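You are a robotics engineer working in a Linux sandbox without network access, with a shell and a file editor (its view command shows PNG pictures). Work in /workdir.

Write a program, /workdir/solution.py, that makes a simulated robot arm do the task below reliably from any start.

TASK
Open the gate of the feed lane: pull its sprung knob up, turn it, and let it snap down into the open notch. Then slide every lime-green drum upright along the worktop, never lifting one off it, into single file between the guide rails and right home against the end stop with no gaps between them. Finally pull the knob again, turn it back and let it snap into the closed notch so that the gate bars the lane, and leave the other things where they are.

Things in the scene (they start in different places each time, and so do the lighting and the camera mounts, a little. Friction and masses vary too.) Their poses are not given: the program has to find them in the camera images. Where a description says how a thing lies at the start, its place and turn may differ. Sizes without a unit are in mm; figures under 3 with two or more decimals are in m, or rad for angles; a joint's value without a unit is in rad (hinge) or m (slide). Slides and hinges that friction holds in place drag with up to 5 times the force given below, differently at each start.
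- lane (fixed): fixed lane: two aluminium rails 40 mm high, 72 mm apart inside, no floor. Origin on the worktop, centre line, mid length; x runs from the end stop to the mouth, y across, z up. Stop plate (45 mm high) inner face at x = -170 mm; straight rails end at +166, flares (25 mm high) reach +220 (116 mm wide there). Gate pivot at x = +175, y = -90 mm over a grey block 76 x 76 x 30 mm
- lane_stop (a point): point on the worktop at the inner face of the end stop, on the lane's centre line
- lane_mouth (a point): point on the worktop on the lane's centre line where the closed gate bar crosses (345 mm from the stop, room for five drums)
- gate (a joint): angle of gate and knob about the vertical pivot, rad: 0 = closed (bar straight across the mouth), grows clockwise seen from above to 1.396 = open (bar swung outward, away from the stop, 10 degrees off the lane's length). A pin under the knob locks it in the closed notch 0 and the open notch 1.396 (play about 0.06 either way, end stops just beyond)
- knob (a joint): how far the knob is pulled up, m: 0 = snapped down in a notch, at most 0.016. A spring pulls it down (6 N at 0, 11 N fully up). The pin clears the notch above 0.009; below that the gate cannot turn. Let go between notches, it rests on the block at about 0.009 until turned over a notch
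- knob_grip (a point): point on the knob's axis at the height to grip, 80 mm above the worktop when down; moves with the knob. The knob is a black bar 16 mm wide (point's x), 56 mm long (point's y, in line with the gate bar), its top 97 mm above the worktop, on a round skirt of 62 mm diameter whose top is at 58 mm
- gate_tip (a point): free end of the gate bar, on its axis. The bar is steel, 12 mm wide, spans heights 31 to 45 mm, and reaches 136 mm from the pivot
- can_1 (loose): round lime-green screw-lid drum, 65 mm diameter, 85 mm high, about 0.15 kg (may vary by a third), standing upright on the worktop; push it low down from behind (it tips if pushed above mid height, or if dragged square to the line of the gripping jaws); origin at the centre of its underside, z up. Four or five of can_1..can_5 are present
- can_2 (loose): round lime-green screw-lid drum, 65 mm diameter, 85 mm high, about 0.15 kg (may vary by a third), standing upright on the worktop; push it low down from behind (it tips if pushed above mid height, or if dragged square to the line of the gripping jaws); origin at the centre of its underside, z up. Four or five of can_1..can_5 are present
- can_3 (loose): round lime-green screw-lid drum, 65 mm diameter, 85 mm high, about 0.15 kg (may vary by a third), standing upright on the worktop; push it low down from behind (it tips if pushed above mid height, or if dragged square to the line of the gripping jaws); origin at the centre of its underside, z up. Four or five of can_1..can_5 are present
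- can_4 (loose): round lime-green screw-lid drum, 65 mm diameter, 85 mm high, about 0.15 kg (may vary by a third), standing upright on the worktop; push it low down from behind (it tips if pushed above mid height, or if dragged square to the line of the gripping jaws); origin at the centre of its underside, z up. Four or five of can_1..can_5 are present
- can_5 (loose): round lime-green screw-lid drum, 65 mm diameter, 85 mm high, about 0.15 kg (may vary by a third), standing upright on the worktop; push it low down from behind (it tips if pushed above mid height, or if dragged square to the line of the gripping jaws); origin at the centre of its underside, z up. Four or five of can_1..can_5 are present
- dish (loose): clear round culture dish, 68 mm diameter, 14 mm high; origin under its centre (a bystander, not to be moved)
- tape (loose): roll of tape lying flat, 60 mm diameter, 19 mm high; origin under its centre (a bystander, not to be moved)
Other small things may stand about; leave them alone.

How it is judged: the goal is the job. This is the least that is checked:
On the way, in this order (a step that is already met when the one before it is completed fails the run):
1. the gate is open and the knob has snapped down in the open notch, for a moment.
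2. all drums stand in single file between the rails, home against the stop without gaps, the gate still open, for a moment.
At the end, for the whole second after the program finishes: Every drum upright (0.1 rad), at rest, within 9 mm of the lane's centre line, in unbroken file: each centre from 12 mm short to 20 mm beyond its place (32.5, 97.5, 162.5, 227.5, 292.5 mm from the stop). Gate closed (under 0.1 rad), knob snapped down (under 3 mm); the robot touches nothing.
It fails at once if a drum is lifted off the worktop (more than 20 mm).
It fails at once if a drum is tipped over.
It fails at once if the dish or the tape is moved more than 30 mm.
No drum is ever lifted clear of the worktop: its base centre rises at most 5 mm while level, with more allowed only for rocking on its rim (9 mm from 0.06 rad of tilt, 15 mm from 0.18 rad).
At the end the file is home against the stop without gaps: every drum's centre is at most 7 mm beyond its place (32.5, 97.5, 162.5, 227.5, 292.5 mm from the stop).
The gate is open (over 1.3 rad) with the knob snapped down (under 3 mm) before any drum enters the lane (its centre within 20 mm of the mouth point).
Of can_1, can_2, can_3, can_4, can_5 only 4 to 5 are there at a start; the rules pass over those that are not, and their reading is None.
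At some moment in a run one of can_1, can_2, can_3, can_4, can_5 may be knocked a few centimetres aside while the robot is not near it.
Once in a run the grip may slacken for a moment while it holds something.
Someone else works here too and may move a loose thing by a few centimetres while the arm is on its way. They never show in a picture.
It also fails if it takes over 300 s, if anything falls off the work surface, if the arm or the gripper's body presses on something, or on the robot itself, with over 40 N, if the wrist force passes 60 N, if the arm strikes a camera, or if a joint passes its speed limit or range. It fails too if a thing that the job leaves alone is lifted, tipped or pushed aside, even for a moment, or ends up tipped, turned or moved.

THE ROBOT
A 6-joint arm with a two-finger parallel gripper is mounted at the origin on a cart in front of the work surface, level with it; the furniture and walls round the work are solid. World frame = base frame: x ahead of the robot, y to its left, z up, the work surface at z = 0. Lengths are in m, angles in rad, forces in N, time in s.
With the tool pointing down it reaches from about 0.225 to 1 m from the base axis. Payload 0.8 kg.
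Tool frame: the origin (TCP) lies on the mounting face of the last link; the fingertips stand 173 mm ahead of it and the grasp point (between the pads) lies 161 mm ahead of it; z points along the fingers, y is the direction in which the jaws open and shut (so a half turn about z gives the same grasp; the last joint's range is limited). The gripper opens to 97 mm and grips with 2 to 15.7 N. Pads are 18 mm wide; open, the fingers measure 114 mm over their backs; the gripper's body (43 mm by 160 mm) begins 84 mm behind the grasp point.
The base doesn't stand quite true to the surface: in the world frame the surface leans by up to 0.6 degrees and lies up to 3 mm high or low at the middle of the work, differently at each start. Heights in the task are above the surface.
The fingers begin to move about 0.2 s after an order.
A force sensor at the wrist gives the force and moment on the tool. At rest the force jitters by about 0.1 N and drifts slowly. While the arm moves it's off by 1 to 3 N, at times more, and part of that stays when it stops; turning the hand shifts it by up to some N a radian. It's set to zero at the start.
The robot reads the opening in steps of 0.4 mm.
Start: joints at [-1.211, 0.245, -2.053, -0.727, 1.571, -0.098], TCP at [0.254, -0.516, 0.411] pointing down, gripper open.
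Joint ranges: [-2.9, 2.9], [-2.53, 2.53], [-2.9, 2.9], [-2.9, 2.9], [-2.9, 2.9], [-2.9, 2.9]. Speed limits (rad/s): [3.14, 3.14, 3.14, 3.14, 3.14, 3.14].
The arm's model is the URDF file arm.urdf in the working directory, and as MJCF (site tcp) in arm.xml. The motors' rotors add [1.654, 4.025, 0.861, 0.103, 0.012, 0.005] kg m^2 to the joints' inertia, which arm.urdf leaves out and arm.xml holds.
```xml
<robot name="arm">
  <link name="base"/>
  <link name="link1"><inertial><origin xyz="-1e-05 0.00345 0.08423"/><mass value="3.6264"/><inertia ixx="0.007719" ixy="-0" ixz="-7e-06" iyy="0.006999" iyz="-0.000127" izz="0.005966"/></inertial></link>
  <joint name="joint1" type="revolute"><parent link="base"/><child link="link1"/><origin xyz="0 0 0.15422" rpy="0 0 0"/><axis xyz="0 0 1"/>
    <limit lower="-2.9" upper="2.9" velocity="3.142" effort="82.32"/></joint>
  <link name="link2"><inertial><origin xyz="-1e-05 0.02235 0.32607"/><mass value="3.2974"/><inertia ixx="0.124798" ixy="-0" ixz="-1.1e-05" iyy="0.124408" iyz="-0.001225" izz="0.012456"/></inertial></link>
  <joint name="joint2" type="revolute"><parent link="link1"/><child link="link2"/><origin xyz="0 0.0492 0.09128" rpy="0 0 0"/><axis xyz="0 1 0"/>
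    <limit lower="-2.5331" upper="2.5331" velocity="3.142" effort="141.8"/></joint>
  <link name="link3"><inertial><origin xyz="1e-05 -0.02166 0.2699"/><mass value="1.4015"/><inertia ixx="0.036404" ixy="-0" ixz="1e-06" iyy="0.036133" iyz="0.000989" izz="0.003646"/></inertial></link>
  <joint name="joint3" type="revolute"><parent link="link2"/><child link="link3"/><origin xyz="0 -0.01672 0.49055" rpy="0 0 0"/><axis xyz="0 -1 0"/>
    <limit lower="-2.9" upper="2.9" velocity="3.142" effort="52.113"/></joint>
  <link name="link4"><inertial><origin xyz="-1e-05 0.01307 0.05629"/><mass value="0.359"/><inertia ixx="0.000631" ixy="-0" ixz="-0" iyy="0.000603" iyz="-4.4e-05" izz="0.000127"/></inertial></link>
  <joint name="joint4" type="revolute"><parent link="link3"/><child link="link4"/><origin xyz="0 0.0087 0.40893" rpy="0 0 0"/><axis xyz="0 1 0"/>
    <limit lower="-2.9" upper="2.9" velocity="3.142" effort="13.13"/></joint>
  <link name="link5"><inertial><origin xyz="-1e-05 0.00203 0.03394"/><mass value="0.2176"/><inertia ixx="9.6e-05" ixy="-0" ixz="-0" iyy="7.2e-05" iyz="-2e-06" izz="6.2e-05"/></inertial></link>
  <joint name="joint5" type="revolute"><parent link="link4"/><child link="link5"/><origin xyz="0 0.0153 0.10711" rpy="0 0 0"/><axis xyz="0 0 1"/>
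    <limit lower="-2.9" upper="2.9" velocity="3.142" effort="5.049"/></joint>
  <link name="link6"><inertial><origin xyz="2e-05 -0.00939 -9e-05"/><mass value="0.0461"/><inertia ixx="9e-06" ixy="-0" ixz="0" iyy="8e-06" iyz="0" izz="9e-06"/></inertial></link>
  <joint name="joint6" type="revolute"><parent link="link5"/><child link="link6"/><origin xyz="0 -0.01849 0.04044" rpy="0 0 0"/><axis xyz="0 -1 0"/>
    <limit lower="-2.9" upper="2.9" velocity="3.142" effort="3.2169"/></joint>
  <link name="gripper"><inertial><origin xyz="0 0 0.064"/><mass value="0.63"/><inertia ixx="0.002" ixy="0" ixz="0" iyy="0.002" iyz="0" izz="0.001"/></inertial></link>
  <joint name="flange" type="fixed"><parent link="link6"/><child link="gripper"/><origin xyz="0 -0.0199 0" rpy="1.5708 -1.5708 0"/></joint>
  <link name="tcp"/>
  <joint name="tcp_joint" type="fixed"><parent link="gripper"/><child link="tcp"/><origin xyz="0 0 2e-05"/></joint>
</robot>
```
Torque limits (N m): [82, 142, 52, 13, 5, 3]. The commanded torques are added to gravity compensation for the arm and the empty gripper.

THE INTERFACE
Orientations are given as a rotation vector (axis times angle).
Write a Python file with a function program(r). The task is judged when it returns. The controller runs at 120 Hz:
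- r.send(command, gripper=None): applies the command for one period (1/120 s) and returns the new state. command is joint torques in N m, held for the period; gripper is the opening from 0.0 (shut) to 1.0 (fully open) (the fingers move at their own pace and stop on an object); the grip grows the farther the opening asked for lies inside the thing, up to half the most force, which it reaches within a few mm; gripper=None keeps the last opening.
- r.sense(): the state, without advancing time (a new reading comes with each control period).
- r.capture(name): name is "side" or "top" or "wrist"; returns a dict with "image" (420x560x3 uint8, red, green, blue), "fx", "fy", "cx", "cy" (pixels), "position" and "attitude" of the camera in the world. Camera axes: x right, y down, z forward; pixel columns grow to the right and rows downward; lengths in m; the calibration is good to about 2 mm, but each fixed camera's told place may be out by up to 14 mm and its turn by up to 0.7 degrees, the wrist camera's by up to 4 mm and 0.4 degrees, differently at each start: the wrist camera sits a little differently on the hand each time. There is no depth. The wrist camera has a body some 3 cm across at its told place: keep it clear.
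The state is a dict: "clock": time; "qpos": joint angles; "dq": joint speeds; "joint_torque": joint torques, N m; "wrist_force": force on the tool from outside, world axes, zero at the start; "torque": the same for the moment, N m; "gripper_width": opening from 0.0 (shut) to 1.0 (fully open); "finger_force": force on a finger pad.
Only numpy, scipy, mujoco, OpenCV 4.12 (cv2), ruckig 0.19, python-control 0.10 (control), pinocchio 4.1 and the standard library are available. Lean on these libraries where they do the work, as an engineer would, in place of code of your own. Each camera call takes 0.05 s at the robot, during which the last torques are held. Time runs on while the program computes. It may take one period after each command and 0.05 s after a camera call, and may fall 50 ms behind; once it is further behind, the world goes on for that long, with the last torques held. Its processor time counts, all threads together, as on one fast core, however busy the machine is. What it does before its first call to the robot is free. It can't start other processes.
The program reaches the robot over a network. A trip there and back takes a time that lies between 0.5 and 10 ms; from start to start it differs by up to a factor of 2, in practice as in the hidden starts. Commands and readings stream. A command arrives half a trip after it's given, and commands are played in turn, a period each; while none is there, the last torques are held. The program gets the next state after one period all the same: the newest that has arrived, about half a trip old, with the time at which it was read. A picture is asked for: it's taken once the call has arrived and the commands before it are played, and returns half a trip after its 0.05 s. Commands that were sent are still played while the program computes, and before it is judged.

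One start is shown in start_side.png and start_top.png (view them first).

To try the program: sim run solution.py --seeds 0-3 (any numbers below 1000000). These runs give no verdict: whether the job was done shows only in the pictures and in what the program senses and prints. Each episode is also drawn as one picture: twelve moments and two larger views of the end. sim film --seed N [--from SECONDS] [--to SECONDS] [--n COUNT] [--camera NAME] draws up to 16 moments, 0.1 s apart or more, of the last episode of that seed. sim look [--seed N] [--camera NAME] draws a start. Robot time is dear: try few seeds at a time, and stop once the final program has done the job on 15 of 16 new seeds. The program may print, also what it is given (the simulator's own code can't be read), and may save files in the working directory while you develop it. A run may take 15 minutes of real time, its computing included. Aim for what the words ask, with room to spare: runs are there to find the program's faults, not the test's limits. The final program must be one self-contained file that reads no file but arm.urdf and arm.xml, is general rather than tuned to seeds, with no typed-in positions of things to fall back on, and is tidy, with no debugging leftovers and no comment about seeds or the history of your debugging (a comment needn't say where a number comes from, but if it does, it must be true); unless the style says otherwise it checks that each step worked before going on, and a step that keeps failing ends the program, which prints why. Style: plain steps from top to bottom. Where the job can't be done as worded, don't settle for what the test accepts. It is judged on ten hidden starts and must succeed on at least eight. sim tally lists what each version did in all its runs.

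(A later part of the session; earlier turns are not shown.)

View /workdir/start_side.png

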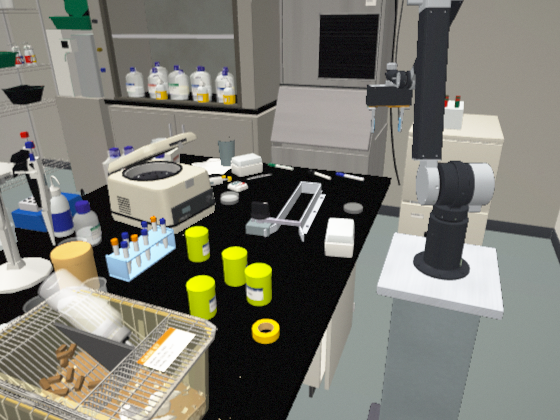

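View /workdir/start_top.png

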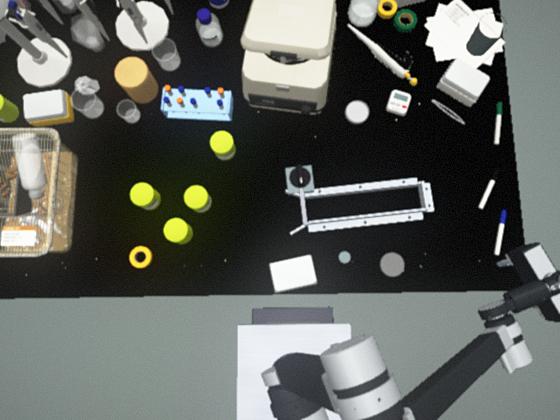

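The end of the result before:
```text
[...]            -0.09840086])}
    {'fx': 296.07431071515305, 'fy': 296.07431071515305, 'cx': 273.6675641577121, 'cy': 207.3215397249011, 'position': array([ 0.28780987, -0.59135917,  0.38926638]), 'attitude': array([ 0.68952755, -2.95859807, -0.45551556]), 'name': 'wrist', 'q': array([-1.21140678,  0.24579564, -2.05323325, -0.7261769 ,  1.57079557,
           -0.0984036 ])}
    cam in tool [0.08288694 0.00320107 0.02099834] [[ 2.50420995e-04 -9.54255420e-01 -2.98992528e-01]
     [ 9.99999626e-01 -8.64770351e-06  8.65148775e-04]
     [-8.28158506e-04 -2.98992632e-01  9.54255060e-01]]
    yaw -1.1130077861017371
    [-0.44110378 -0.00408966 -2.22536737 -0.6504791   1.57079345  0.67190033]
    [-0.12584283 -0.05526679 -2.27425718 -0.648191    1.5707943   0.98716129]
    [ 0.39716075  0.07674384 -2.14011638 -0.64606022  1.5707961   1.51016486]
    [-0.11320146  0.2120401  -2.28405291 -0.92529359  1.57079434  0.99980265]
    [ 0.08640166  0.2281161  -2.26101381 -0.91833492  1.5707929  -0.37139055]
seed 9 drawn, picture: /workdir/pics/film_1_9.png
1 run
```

```bash
cd /workdir && cat > dev/v1.py <<'EOF'
import pickle,numpy as np,cv2
log,pics=pickle.load(open('dev/p1.pkl','rb'))
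ims=[p['image'][:,:,::-1] for p in pics]
ims[0],ims[2]=ims[2],ims[0]
cv2.imwrite('pics/a.png',np.vstack([np.hstack(ims[3*i:3*i+3]) for i in range(1,4)]))
cv2.imwrite('pics/b.png',np.vstack([np.hstack(ims[3*i:3*i+3]) for i in (4,5,0)]))
try:
  import matplotlib; print('mpl')
except Exception as e: print(e)
np.set_printoptions(precision=4,suppress=True,linewidth=200)
for l in log[:620:15]+log[-130::15]: print('%.4f'%l['clock'],(l['qd']-l['qpos'])*1000,l['tau'],'%.3f'%l['gripper_width'])
EOF
python dev/v1.py
```

View /workdir/pics/a.png

View /workdir/pics/b.png

```text
mpl
0.1667 [ 0.0046 -0.0011  0.0076  0.0014 -0.0024  0.0009] [ 0.196  -0.0315  0.0004  0.0009  0.0031  0.0003] 1.002
0.2917 [ 1.989  -0.6722 -0.4578  0.2056  0.0648  2.06  ] [ 6.5624 -5.3681 -0.7854  0.0389  0.1044  0.0157] 1.002
0.4167 [ 3.2153 -3.4754 -3.0199  1.327   0.0485 13.5479] [  7.7695 -13.4563  -3.4223   0.2379   0.106    0.0771] 1.002
0.5417 [ 1.7582 -3.5625 -4.853   3.9257  0.0469 39.8371] [  8.3818 -13.0703  -4.4453   0.5407   0.0997   0.2129] 1.002
0.6667 [ 0.1003 -2.4026 -2.6545  8.1778  0.043  59.8831] [  8.6937 -12.8235  -4.1944   0.9822   0.091    0.3225] 1.002
0.7917 [-1.4014 -1.2679 -0.8035  6.9492  0.0264 42.1224] [  8.6475 -12.9822  -4.1964   0.9075   0.076    0.3617] 1.002
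0.9167 [-2.6453 -0.294   0.0634  2.1453  0.0078 15.248 ] [  8.4624 -12.6652  -4.2262   0.8712   0.0608   0.368 ] 1.002
1.0417 [-3.5752  0.3601  0.5615 -0.4467 -0.0041 -3.8919] [  7.8547 -12.1987  -4.2489   0.8726   0.0401   0.3609] 1.002
1.1667 [ -4.1804   0.7816   0.927   -0.9937  -0.0251 -11.7673] [  7.1433 -11.6609  -4.2049   0.8784   0.0206   0.351 ] 1.002
1.2917 [ -4.425    1.0283   1.1839  -0.8061  -0.0405 -12.3414] [  6.4622 -11.1481  -4.0384   0.8742   0.0036   0.3408] 1.002
1.4167 [ -4.3936   1.129    1.2541  -0.6353  -0.0453 -10.8048] [  5.4666 -10.1335  -3.8811   0.8619  -0.0168   0.3297] 1.002
1.5417 [ -4.0773   1.1091   1.2145  -0.5882  -0.044  -10.2277] [ 4.688  -9.6133 -3.783   0.8495 -0.031   0.3133] 1.002
1.6667 [ -3.5622   1.001    1.042   -0.5395  -0.0528 -11.0347] [ 4.0354 -8.8923 -3.633   0.8456 -0.0402  0.2922] 1.002
1.7917 [ -2.9435   0.8071   0.8271  -0.5019  -0.05   -12.2264] [ 3.3583 -8.4761 -3.5055  0.83   -0.0484  0.268 ] 1.002
1.9167 [ -2.2219   0.6069   0.6016  -0.3728  -0.0359 -12.5295] [ 3.2767 -8.3373 -3.5276  0.8323 -0.0465  0.2454] 1.002
2.0417 [ -1.6596   0.4038   0.3666  -0.2563  -0.0266 -11.1837] [ 3.669  -9.1638 -3.6001  0.8294 -0.0357  0.2281] 1.002
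2.1667 [-1.3739  0.3328  0.2595 -0.178  -0.0002 -9.9863] [ 4.5317 -9.8278 -3.6476  0.8329 -0.0177  0.2113] 1.002
2.2917 [-1.3764  0.3364  0.2572 -0.1788 -0.0046 -9.9924] [ 4.1741 -9.4615 -3.6032  0.8239 -0.0184  0.1923] 1.002
2.4167 [-1.3735  0.3336  0.2593 -0.1796 -0.0007 -9.9868] [ 3.8283 -9.6455 -3.5694  0.8241 -0.0179  0.1736] 1.002
2.5417 [-1.3761  0.3348  0.2533 -0.1766 -0.0028 -9.9815] [ 3.4656 -9.3196 -3.4957  0.8137 -0.0179  0.155 ] 1.002
2.8167 [-1.3755  0.3269  0.2602 -0.1773 -0.0085 -9.9873] [ 3.1947 -8.9485 -3.3831  0.8071 -0.017   0.1366] 1.002
2.9417 [-0.5288  0.1888  0.1235 -0.1792 -0.002  -9.1438] [  5.3864 -10.0637  -3.5695   0.8088   0.0201   0.1239] 1.002
3.0667 [ 0.2683 -0.3749 -0.5816 -0.139   0.0172 -4.4437] [  5.823  -10.9466  -4.3423   0.8484   0.0252   0.1303] 1.002
3.1917 [-0.0008  0.0168 -0.1889 -0.0612  0.0077  6.3181] [  5.9769 -10.1388  -3.7942   0.816    0.0248   0.1671] 1.002
3.3167 [-0.4731  0.1834  0.1377  0.0743  0.0174 24.0487] [  6.2007 -10.4419  -3.8159   0.8161   0.0247   0.2469] 1.002
3.4417 [-0.9395  0.2502  0.2719  0.2476  0.0085 30.8095] [  6.2151 -10.3635  -3.8131   0.8318   0.0213   0.2857] 1.002
3.5667 [-1.3543  0.2709  0.2899  0.4669  0.0009 16.9939] [  6.158  -10.5546  -3.8507   0.8586   0.0176   0.2952] 1.002
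3.6917 [-1.6463  0.3097  0.3225  0.7148  0.0006  2.5978] [  6.0495 -10.336   -3.8752   0.9018   0.0119   0.2906] 1.002
3.8167 [-1.8694  0.327   0.3721  0.985  -0.0049 -5.6214] [  5.7469 -10.3384  -3.8076   0.934    0.0045   0.2821] 1.002
3.9417 [-1.9663  0.3355  0.3883  1.2501 -0.0067 -7.6941] [ 5.4204 -9.994  -3.8099  0.999  -0.0016  0.2744] 1.002
4.0667 [-1.9288  0.3607  0.1869 -0.913  -0.0215 -6.5674] [ 4.9729 -9.6968 -3.7654  0.8227 -0.0099  0.2681] 1.002
4.1917 [-1.7865  0.3096  0.176  -1.5235 -0.0228 -5.059 ] [ 4.811  -9.572  -3.7436  0.8183 -0.0129  0.2617] 1.002
4.3167 [-1.6061  0.2619  0.1854 -1.3532 -0.0264 -4.3886] [ 4.3735 -9.7034 -3.7064  0.7692 -0.0189  0.2544] 1.002
4.4417 [-1.3251  0.2023  0.1854 -1.2289 -0.0266 -4.5065] [ 4.1484 -9.3347 -3.6779  0.7213 -0.0209  0.2451] 1.002
4.5667 [-1.0167  0.1617  0.1539 -1.1544 -0.0138 -4.7133] [ 4.0757 -9.6164 -3.6488  0.6763 -0.0202  0.2359] 1.002
4.6917 [-0.7363  0.0971  0.0725 -1.1266 -0.0134 -4.3788] [ 4.2698 -9.8011 -3.6723  0.6359 -0.0146  0.2289] 1.002
4.8167 [-0.6068  0.0707  0.0613 -1.1253 -0.0084 -3.9382] [ 4.5296 -9.8381 -3.6443  0.5907 -0.0087  0.2225] 1.002
4.9417 [-0.6047  0.0719  0.0622 -1.1194 -0.0035 -3.94  ] [ 4.4079 -9.7639 -3.6997  0.5554 -0.0092  0.2149] 1.002
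5.0667 [-0.6033  0.0632  0.0558 -1.1258 -0.0048 -3.9391] [ 4.1529 -9.6679 -3.6359  0.5097 -0.0104  0.2077] 1.002
5.1917 [-0.6095  0.0716  0.0567 -1.1226 -0.003  -3.9347] [ 4.1666 -9.6082 -3.6848  0.4754 -0.008   0.2003] 1.002
5.4750 [-0.6036  0.0789  0.059  -1.1218 -0.0045 -3.9347] [ 4.0553 -9.6655 -3.5978  0.4234 -0.007   0.193 ] 1.002
5.6000 [ 0.0536  0.4232  0.4164 -1.1161  0.0224 -2.5361] [ 5.7195 -7.2047 -3.0165  0.3691  0.0194  0.1971] 1.002
13.2000 [-0.2695  0.0162 -0.2987 -0.6278 -0.0033 16.999 ] [ 4.3916 10.1247  3.2868  0.7513 -0.0077 -0.0917] 0.004
13.4750 [-0.2674  0.013  -0.3071 -0.6266 -0.0002 16.9973] [ 0.  0. -0. -0.  0. -0.] 0.004
13.6000 [-0.2737  0.0107 -0.302  -0.627  -0.0058 16.998 ] [ 0.  0. -0. -0.  0. -0.] 0.004
13.7250 [-0.2688  0.0085 -0.3028 -0.6263 -0.0054 16.9976] [ 0.  0. -0. -0.  0. -0.] 0.004
13.8500 [-0.2694  0.0079 -0.3066 -0.6294 -0.0014 16.9944] [ 0.  0. -0. -0.  0. -0.] 0.004
13.9750 [-0.2689  0.0114 -0.303  -0.6245 -0.0021 16.9998] [ 0.  0. -0. -0.  0. -0.] 0.004
14.1000 [-0.2695  0.0136 -0.3068 -0.6241 -0.0091 17.0001] [ 0.  0. -0. -0.  0. -0.] 0.004
14.2250 [-0.2709  0.0119 -0.3039 -0.6251 -0.0022 16.9994] [ 0.  0. -0. -0.  0. -0.] 0.004
14.3500 [-0.2753  0.0131 -0.304  -0.6247 -0.0087 16.9938] [ 0.  0. -0. -0.  0. -0.] 0.004
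```

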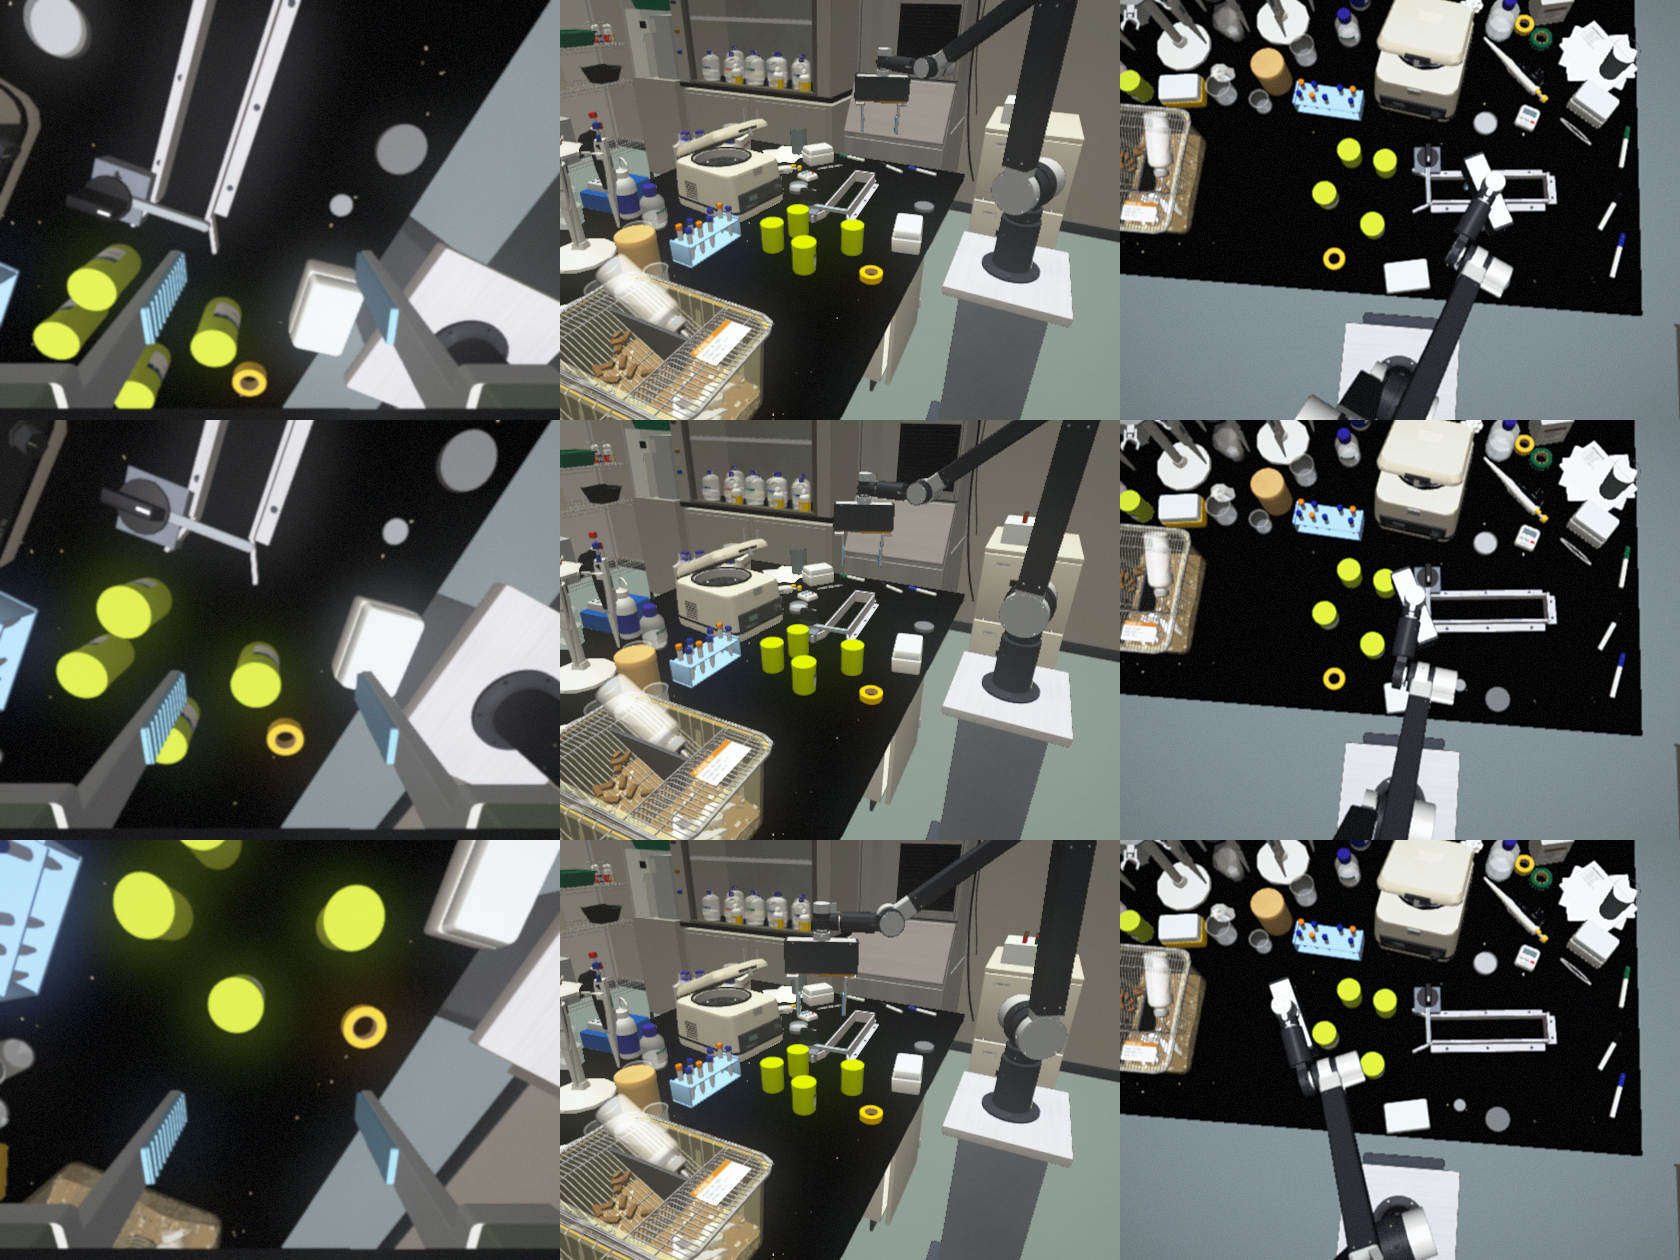

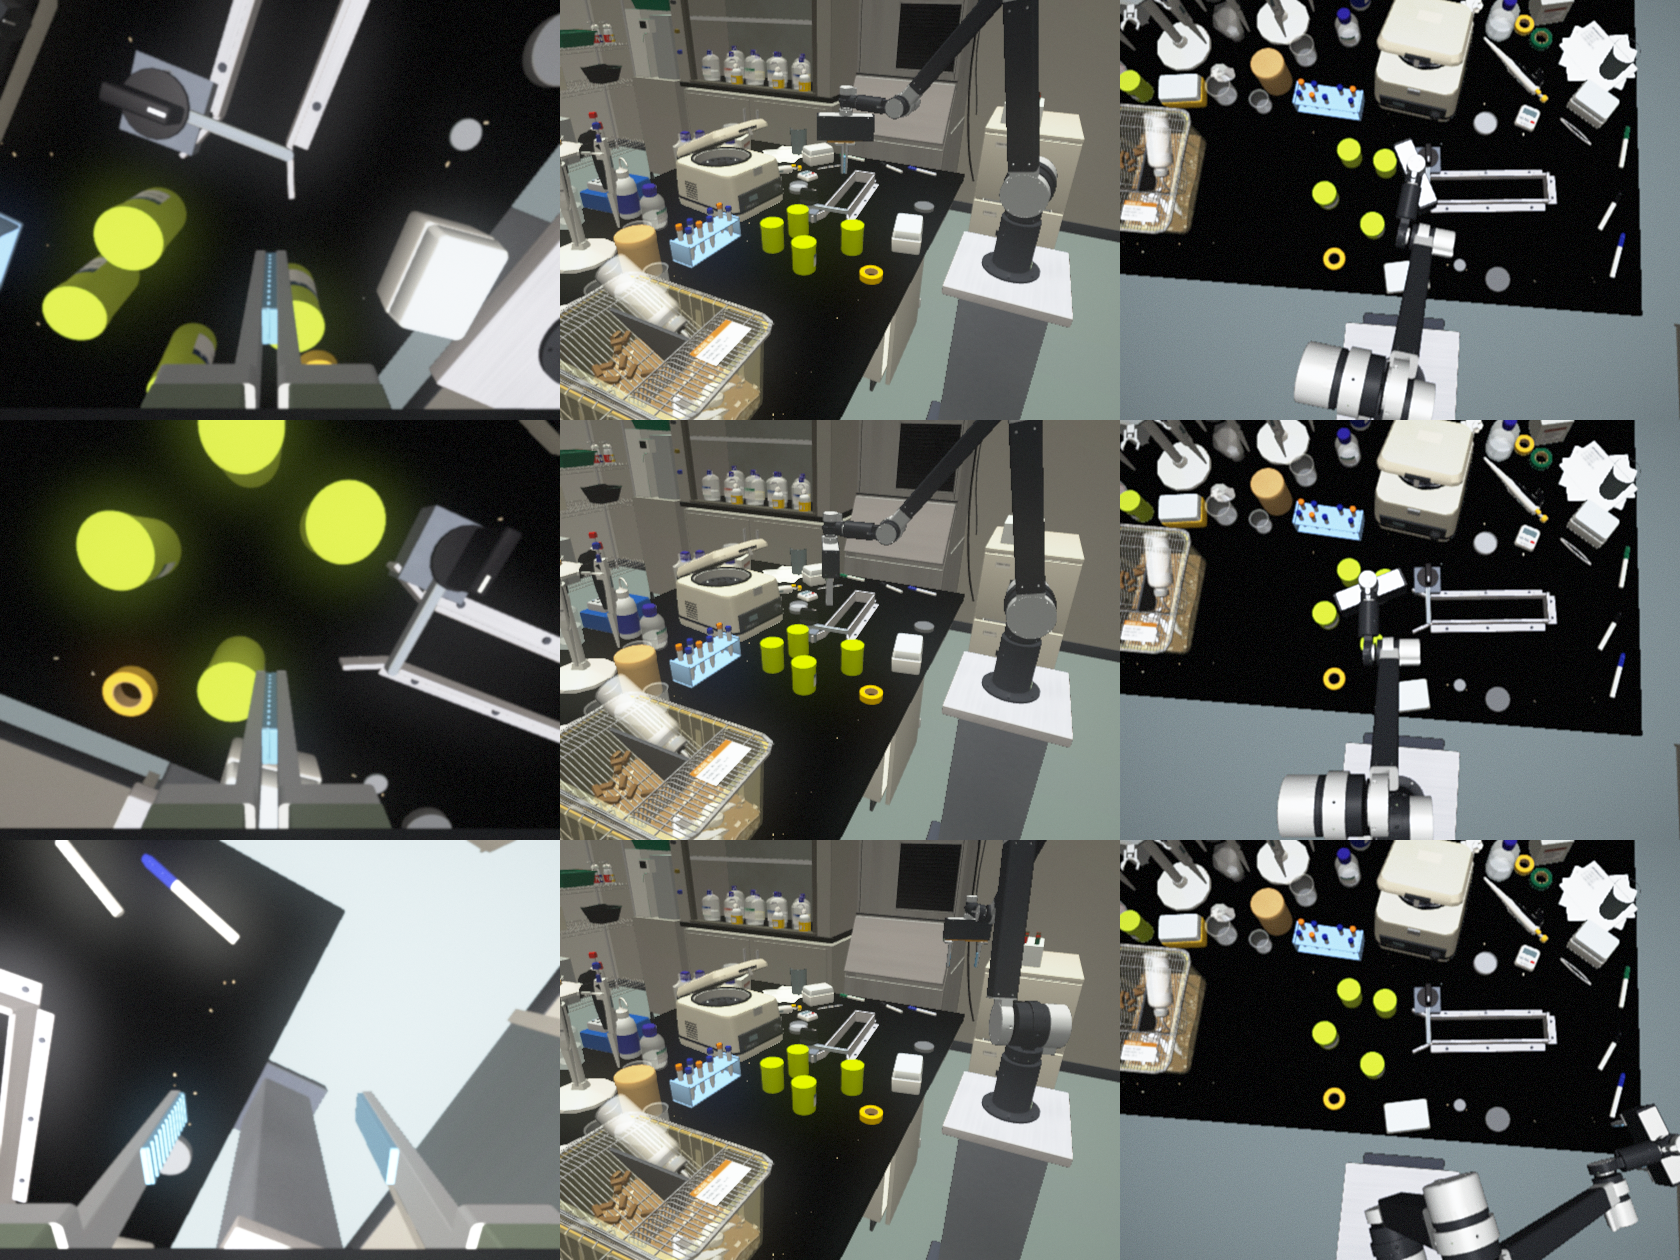

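```bash
cd /workdir && cat > dev/v2.py <<'EOF'
import pickle,numpy as np,cv2,sys
sys.path.insert(0,'dev')
from probe1 import *
import matplotlib; matplotlib.use('Agg'); import matplotlib.pyplot as plt
np.set_printoptions(precision=4,suppress=True,linewidth=200)
log,pics=pickle.load(open('dev/p1.pkl','rb'))
g=lambda k:np.array([l[k] for l in log])
t,q,v,tau,F=g('clock'),g('qpos'),g('dq'),g('tau'),g('wrist_force')
from scipy.signal import savgol_filter
a=savgol_filter(v,11,2,deriv=1,delta=1/120,axis=0)
fr=np.array([tau[i]-mass(q[i])@a[i] for i in range(len(t))])
fig,ax=plt.subplots(3,3,figsize=(16,11)); ax=ax.ravel()
for j in range(6): ax[j].plot(v[:,j],fr[:,j],'.',ms=2); ax[j].grid()
ax[6].plot(t,F); ax[7].plot(t,g('gripper_width')); ax[8].plot(t,g('torque'))
plt.savefig('pics/a.png')
print(v[-100:].std(0),q[-100:].std(0))
for c in pics:
  if c['name']=='wrist':
    p,R,_=fk(c['q']); print(R.T@(c['position']-p), Rot.from_matrix(R.T@Rot.from_rotvec(c['attitude']).as_matrix()).as_rotvec())
  if c['name']=='top': print('   top',c['position'],c['attitude'])
w=[c for c in pics if c['name']=='wrist']
cv2.imwrite('pics/b.png',np.hstack([cv2.resize(w[4]['image'][0:260,60:360,::-1],None,fx=3,fy=3,interpolation=cv2.INTER_CUBIC),cv2.resize(w[5]['image'][60:320,280:560,::-1],None,fx=3,fy=3,interpolation=cv2.INTER_CUBIC)]))
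EOF
python dev/v2.py
```

View /workdir/pics/a.png

View /workdir/pics/b.png

```text
[0.0006 0.0006 0.0007 0.0007 0.0006 0.0006] [0. 0. 0. 0. 0. 0.]
   top [0.2244 0.0103 1.3872] [-2.1887  2.0305 -0.2219]
[0.0829 0.0032 0.021 ] [-0.239  -0.2376  1.5575]
[0.0829 0.0032 0.021 ] [-0.239  -0.2376  1.5575]
   top [0.2244 0.0103 1.3872] [-2.1887  2.0305 -0.2219]
[0.0829 0.0032 0.021 ] [-0.239  -0.2376  1.5575]
   top [0.2244 0.0103 1.3872] [-2.1887  2.0305 -0.2219]
[0.0829 0.0032 0.021 ] [-0.239  -0.2376  1.5575]
   top [0.2244 0.0103 1.3872] [-2.1887  2.0305 -0.2219]
[0.0829 0.0032 0.021 ] [-0.239  -0.2376  1.5575]
   top [0.2244 0.0103 1.3872] [-2.1887  2.0305 -0.2219]
[0.0829 0.0032 0.021 ] [-0.239  -0.2376  1.5575]
   top [0.2244 0.0103 1.3872] [-2.1887  2.0305 -0.2219]
```

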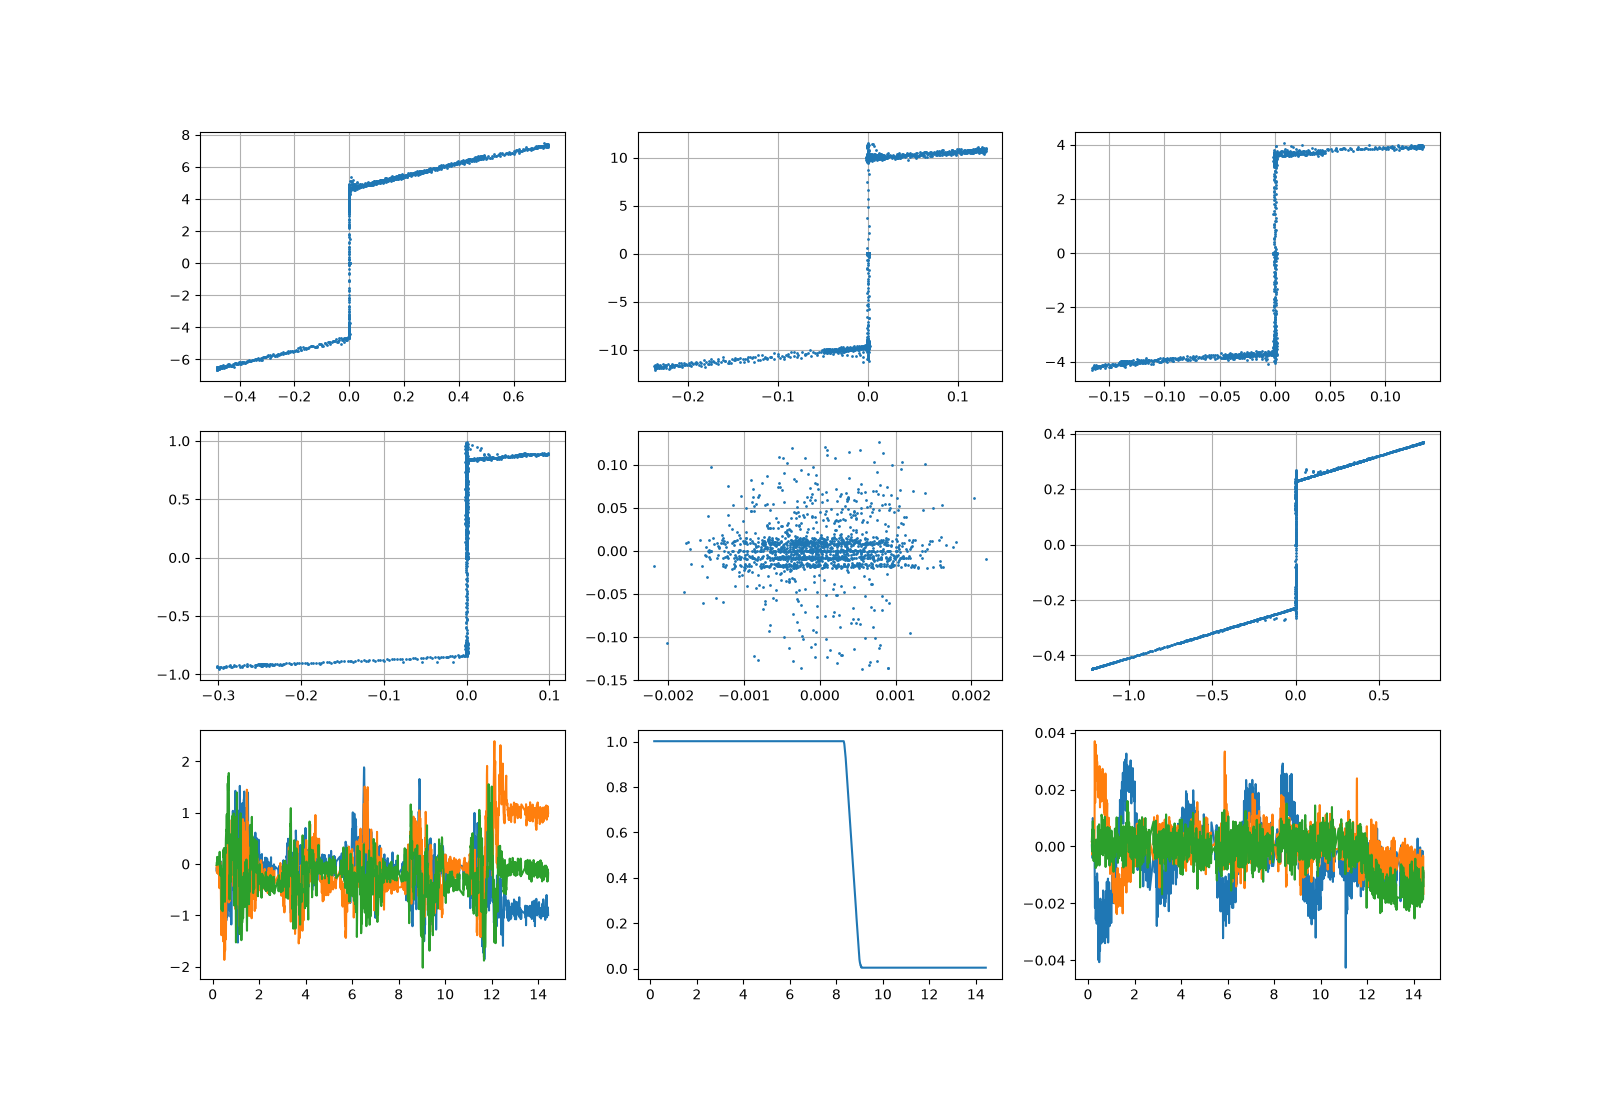

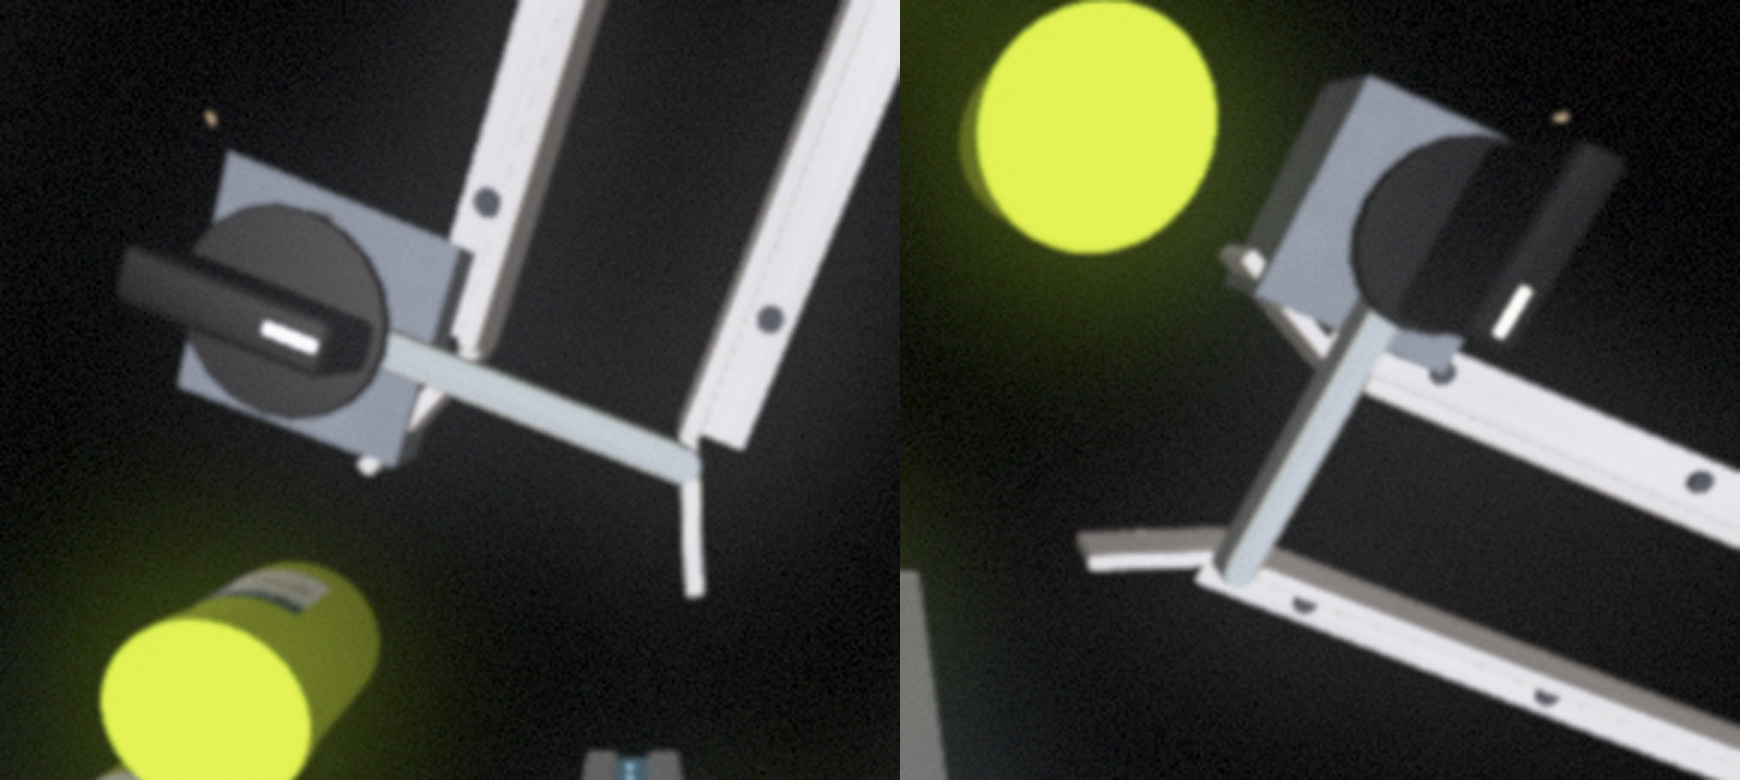

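```bash
cd /workdir && cat > dev/v3.py <<'EOF'
import pickle,numpy as np,cv2,sys
from scipy.spatial.transform import Rotation as Rot
from scipy.optimize import least_squares
np.set_printoptions(precision=4,suppress=True,linewidth=200)
log,pics=pickle.load(open('dev/p1.pkl','rb'))
def P(c):
    K=np.array([[c['fx'],0,c['cx']],[0,c['fy'],c['cy']],[0,0,1]]); R=Rot.from_rotvec(c['attitude']).as_matrix()
    return K@np.c_[R.T,-R.T@c['position']]
def rect(c,z,x1=0.75,y1=0.3,n=(700,450),s=0.001):
    A=np.array([[0,-s,x1],[-s,0,y1],[0,0,z],[0,0,1]])
    return cv2.warpPerspective(c['image'][:,:,::-1],P(c)@A,n,flags=cv2.WARP_INVERSE_MAP|cv2.INTER_LINEAR)
w=[c for c in pics if c['name']=='wrist']
cv2.imwrite('pics/a.png',np.vstack([np.hstack([rect(w[1],.04),rect(w[2],.04)]),np.hstack([rect(w[4],.04),rect(w[5],.04)]),np.hstack([rect(pics[0],.04),rect(w[3],.04)])]))
cv2.imwrite('pics/b.png',np.hstack([cv2.resize(pics[0]['image'][0:200,150:350,::-1],None,fx=4,fy=4,interpolation=cv2.INTER_CUBIC),cv2.resize(pics[1]['image'][100:300,80:280,::-1],None,fx=4,fy=4,interpolation=cv2.INTER_CUBIC)]))
im=w[4]['image']
for n,(u,v) in dict(lid=(130,240),side=(170,215),floor=(290,60),rail=(320,80),inner=(252,40),bar=(240,137),block=(140,62),skirt=(160,80),ptr=(156,112)).items(): print(n,im[v,u],cv2.cvtColor(im,cv2.COLOR_RGB2HSV)[v,u])
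EOF
python dev/v3.py
```

View /workdir/pics/a.png

View /workdir/pics/b.png

```text
lid [228 242  85] [ 33 165 242]
side [100 110  36] [ 34 172 110]
floor [37 32 33] [174  34  37]
rail [224 223 227] [128   4 227]
inner [41 42 44] [110  17  44]
bar [195 202 211] [107  19 211]
block [142 150 162] [108  31 162]
skirt [82 81 82] [150   3  82]
ptr [250 250 252] [120   2 252]
```

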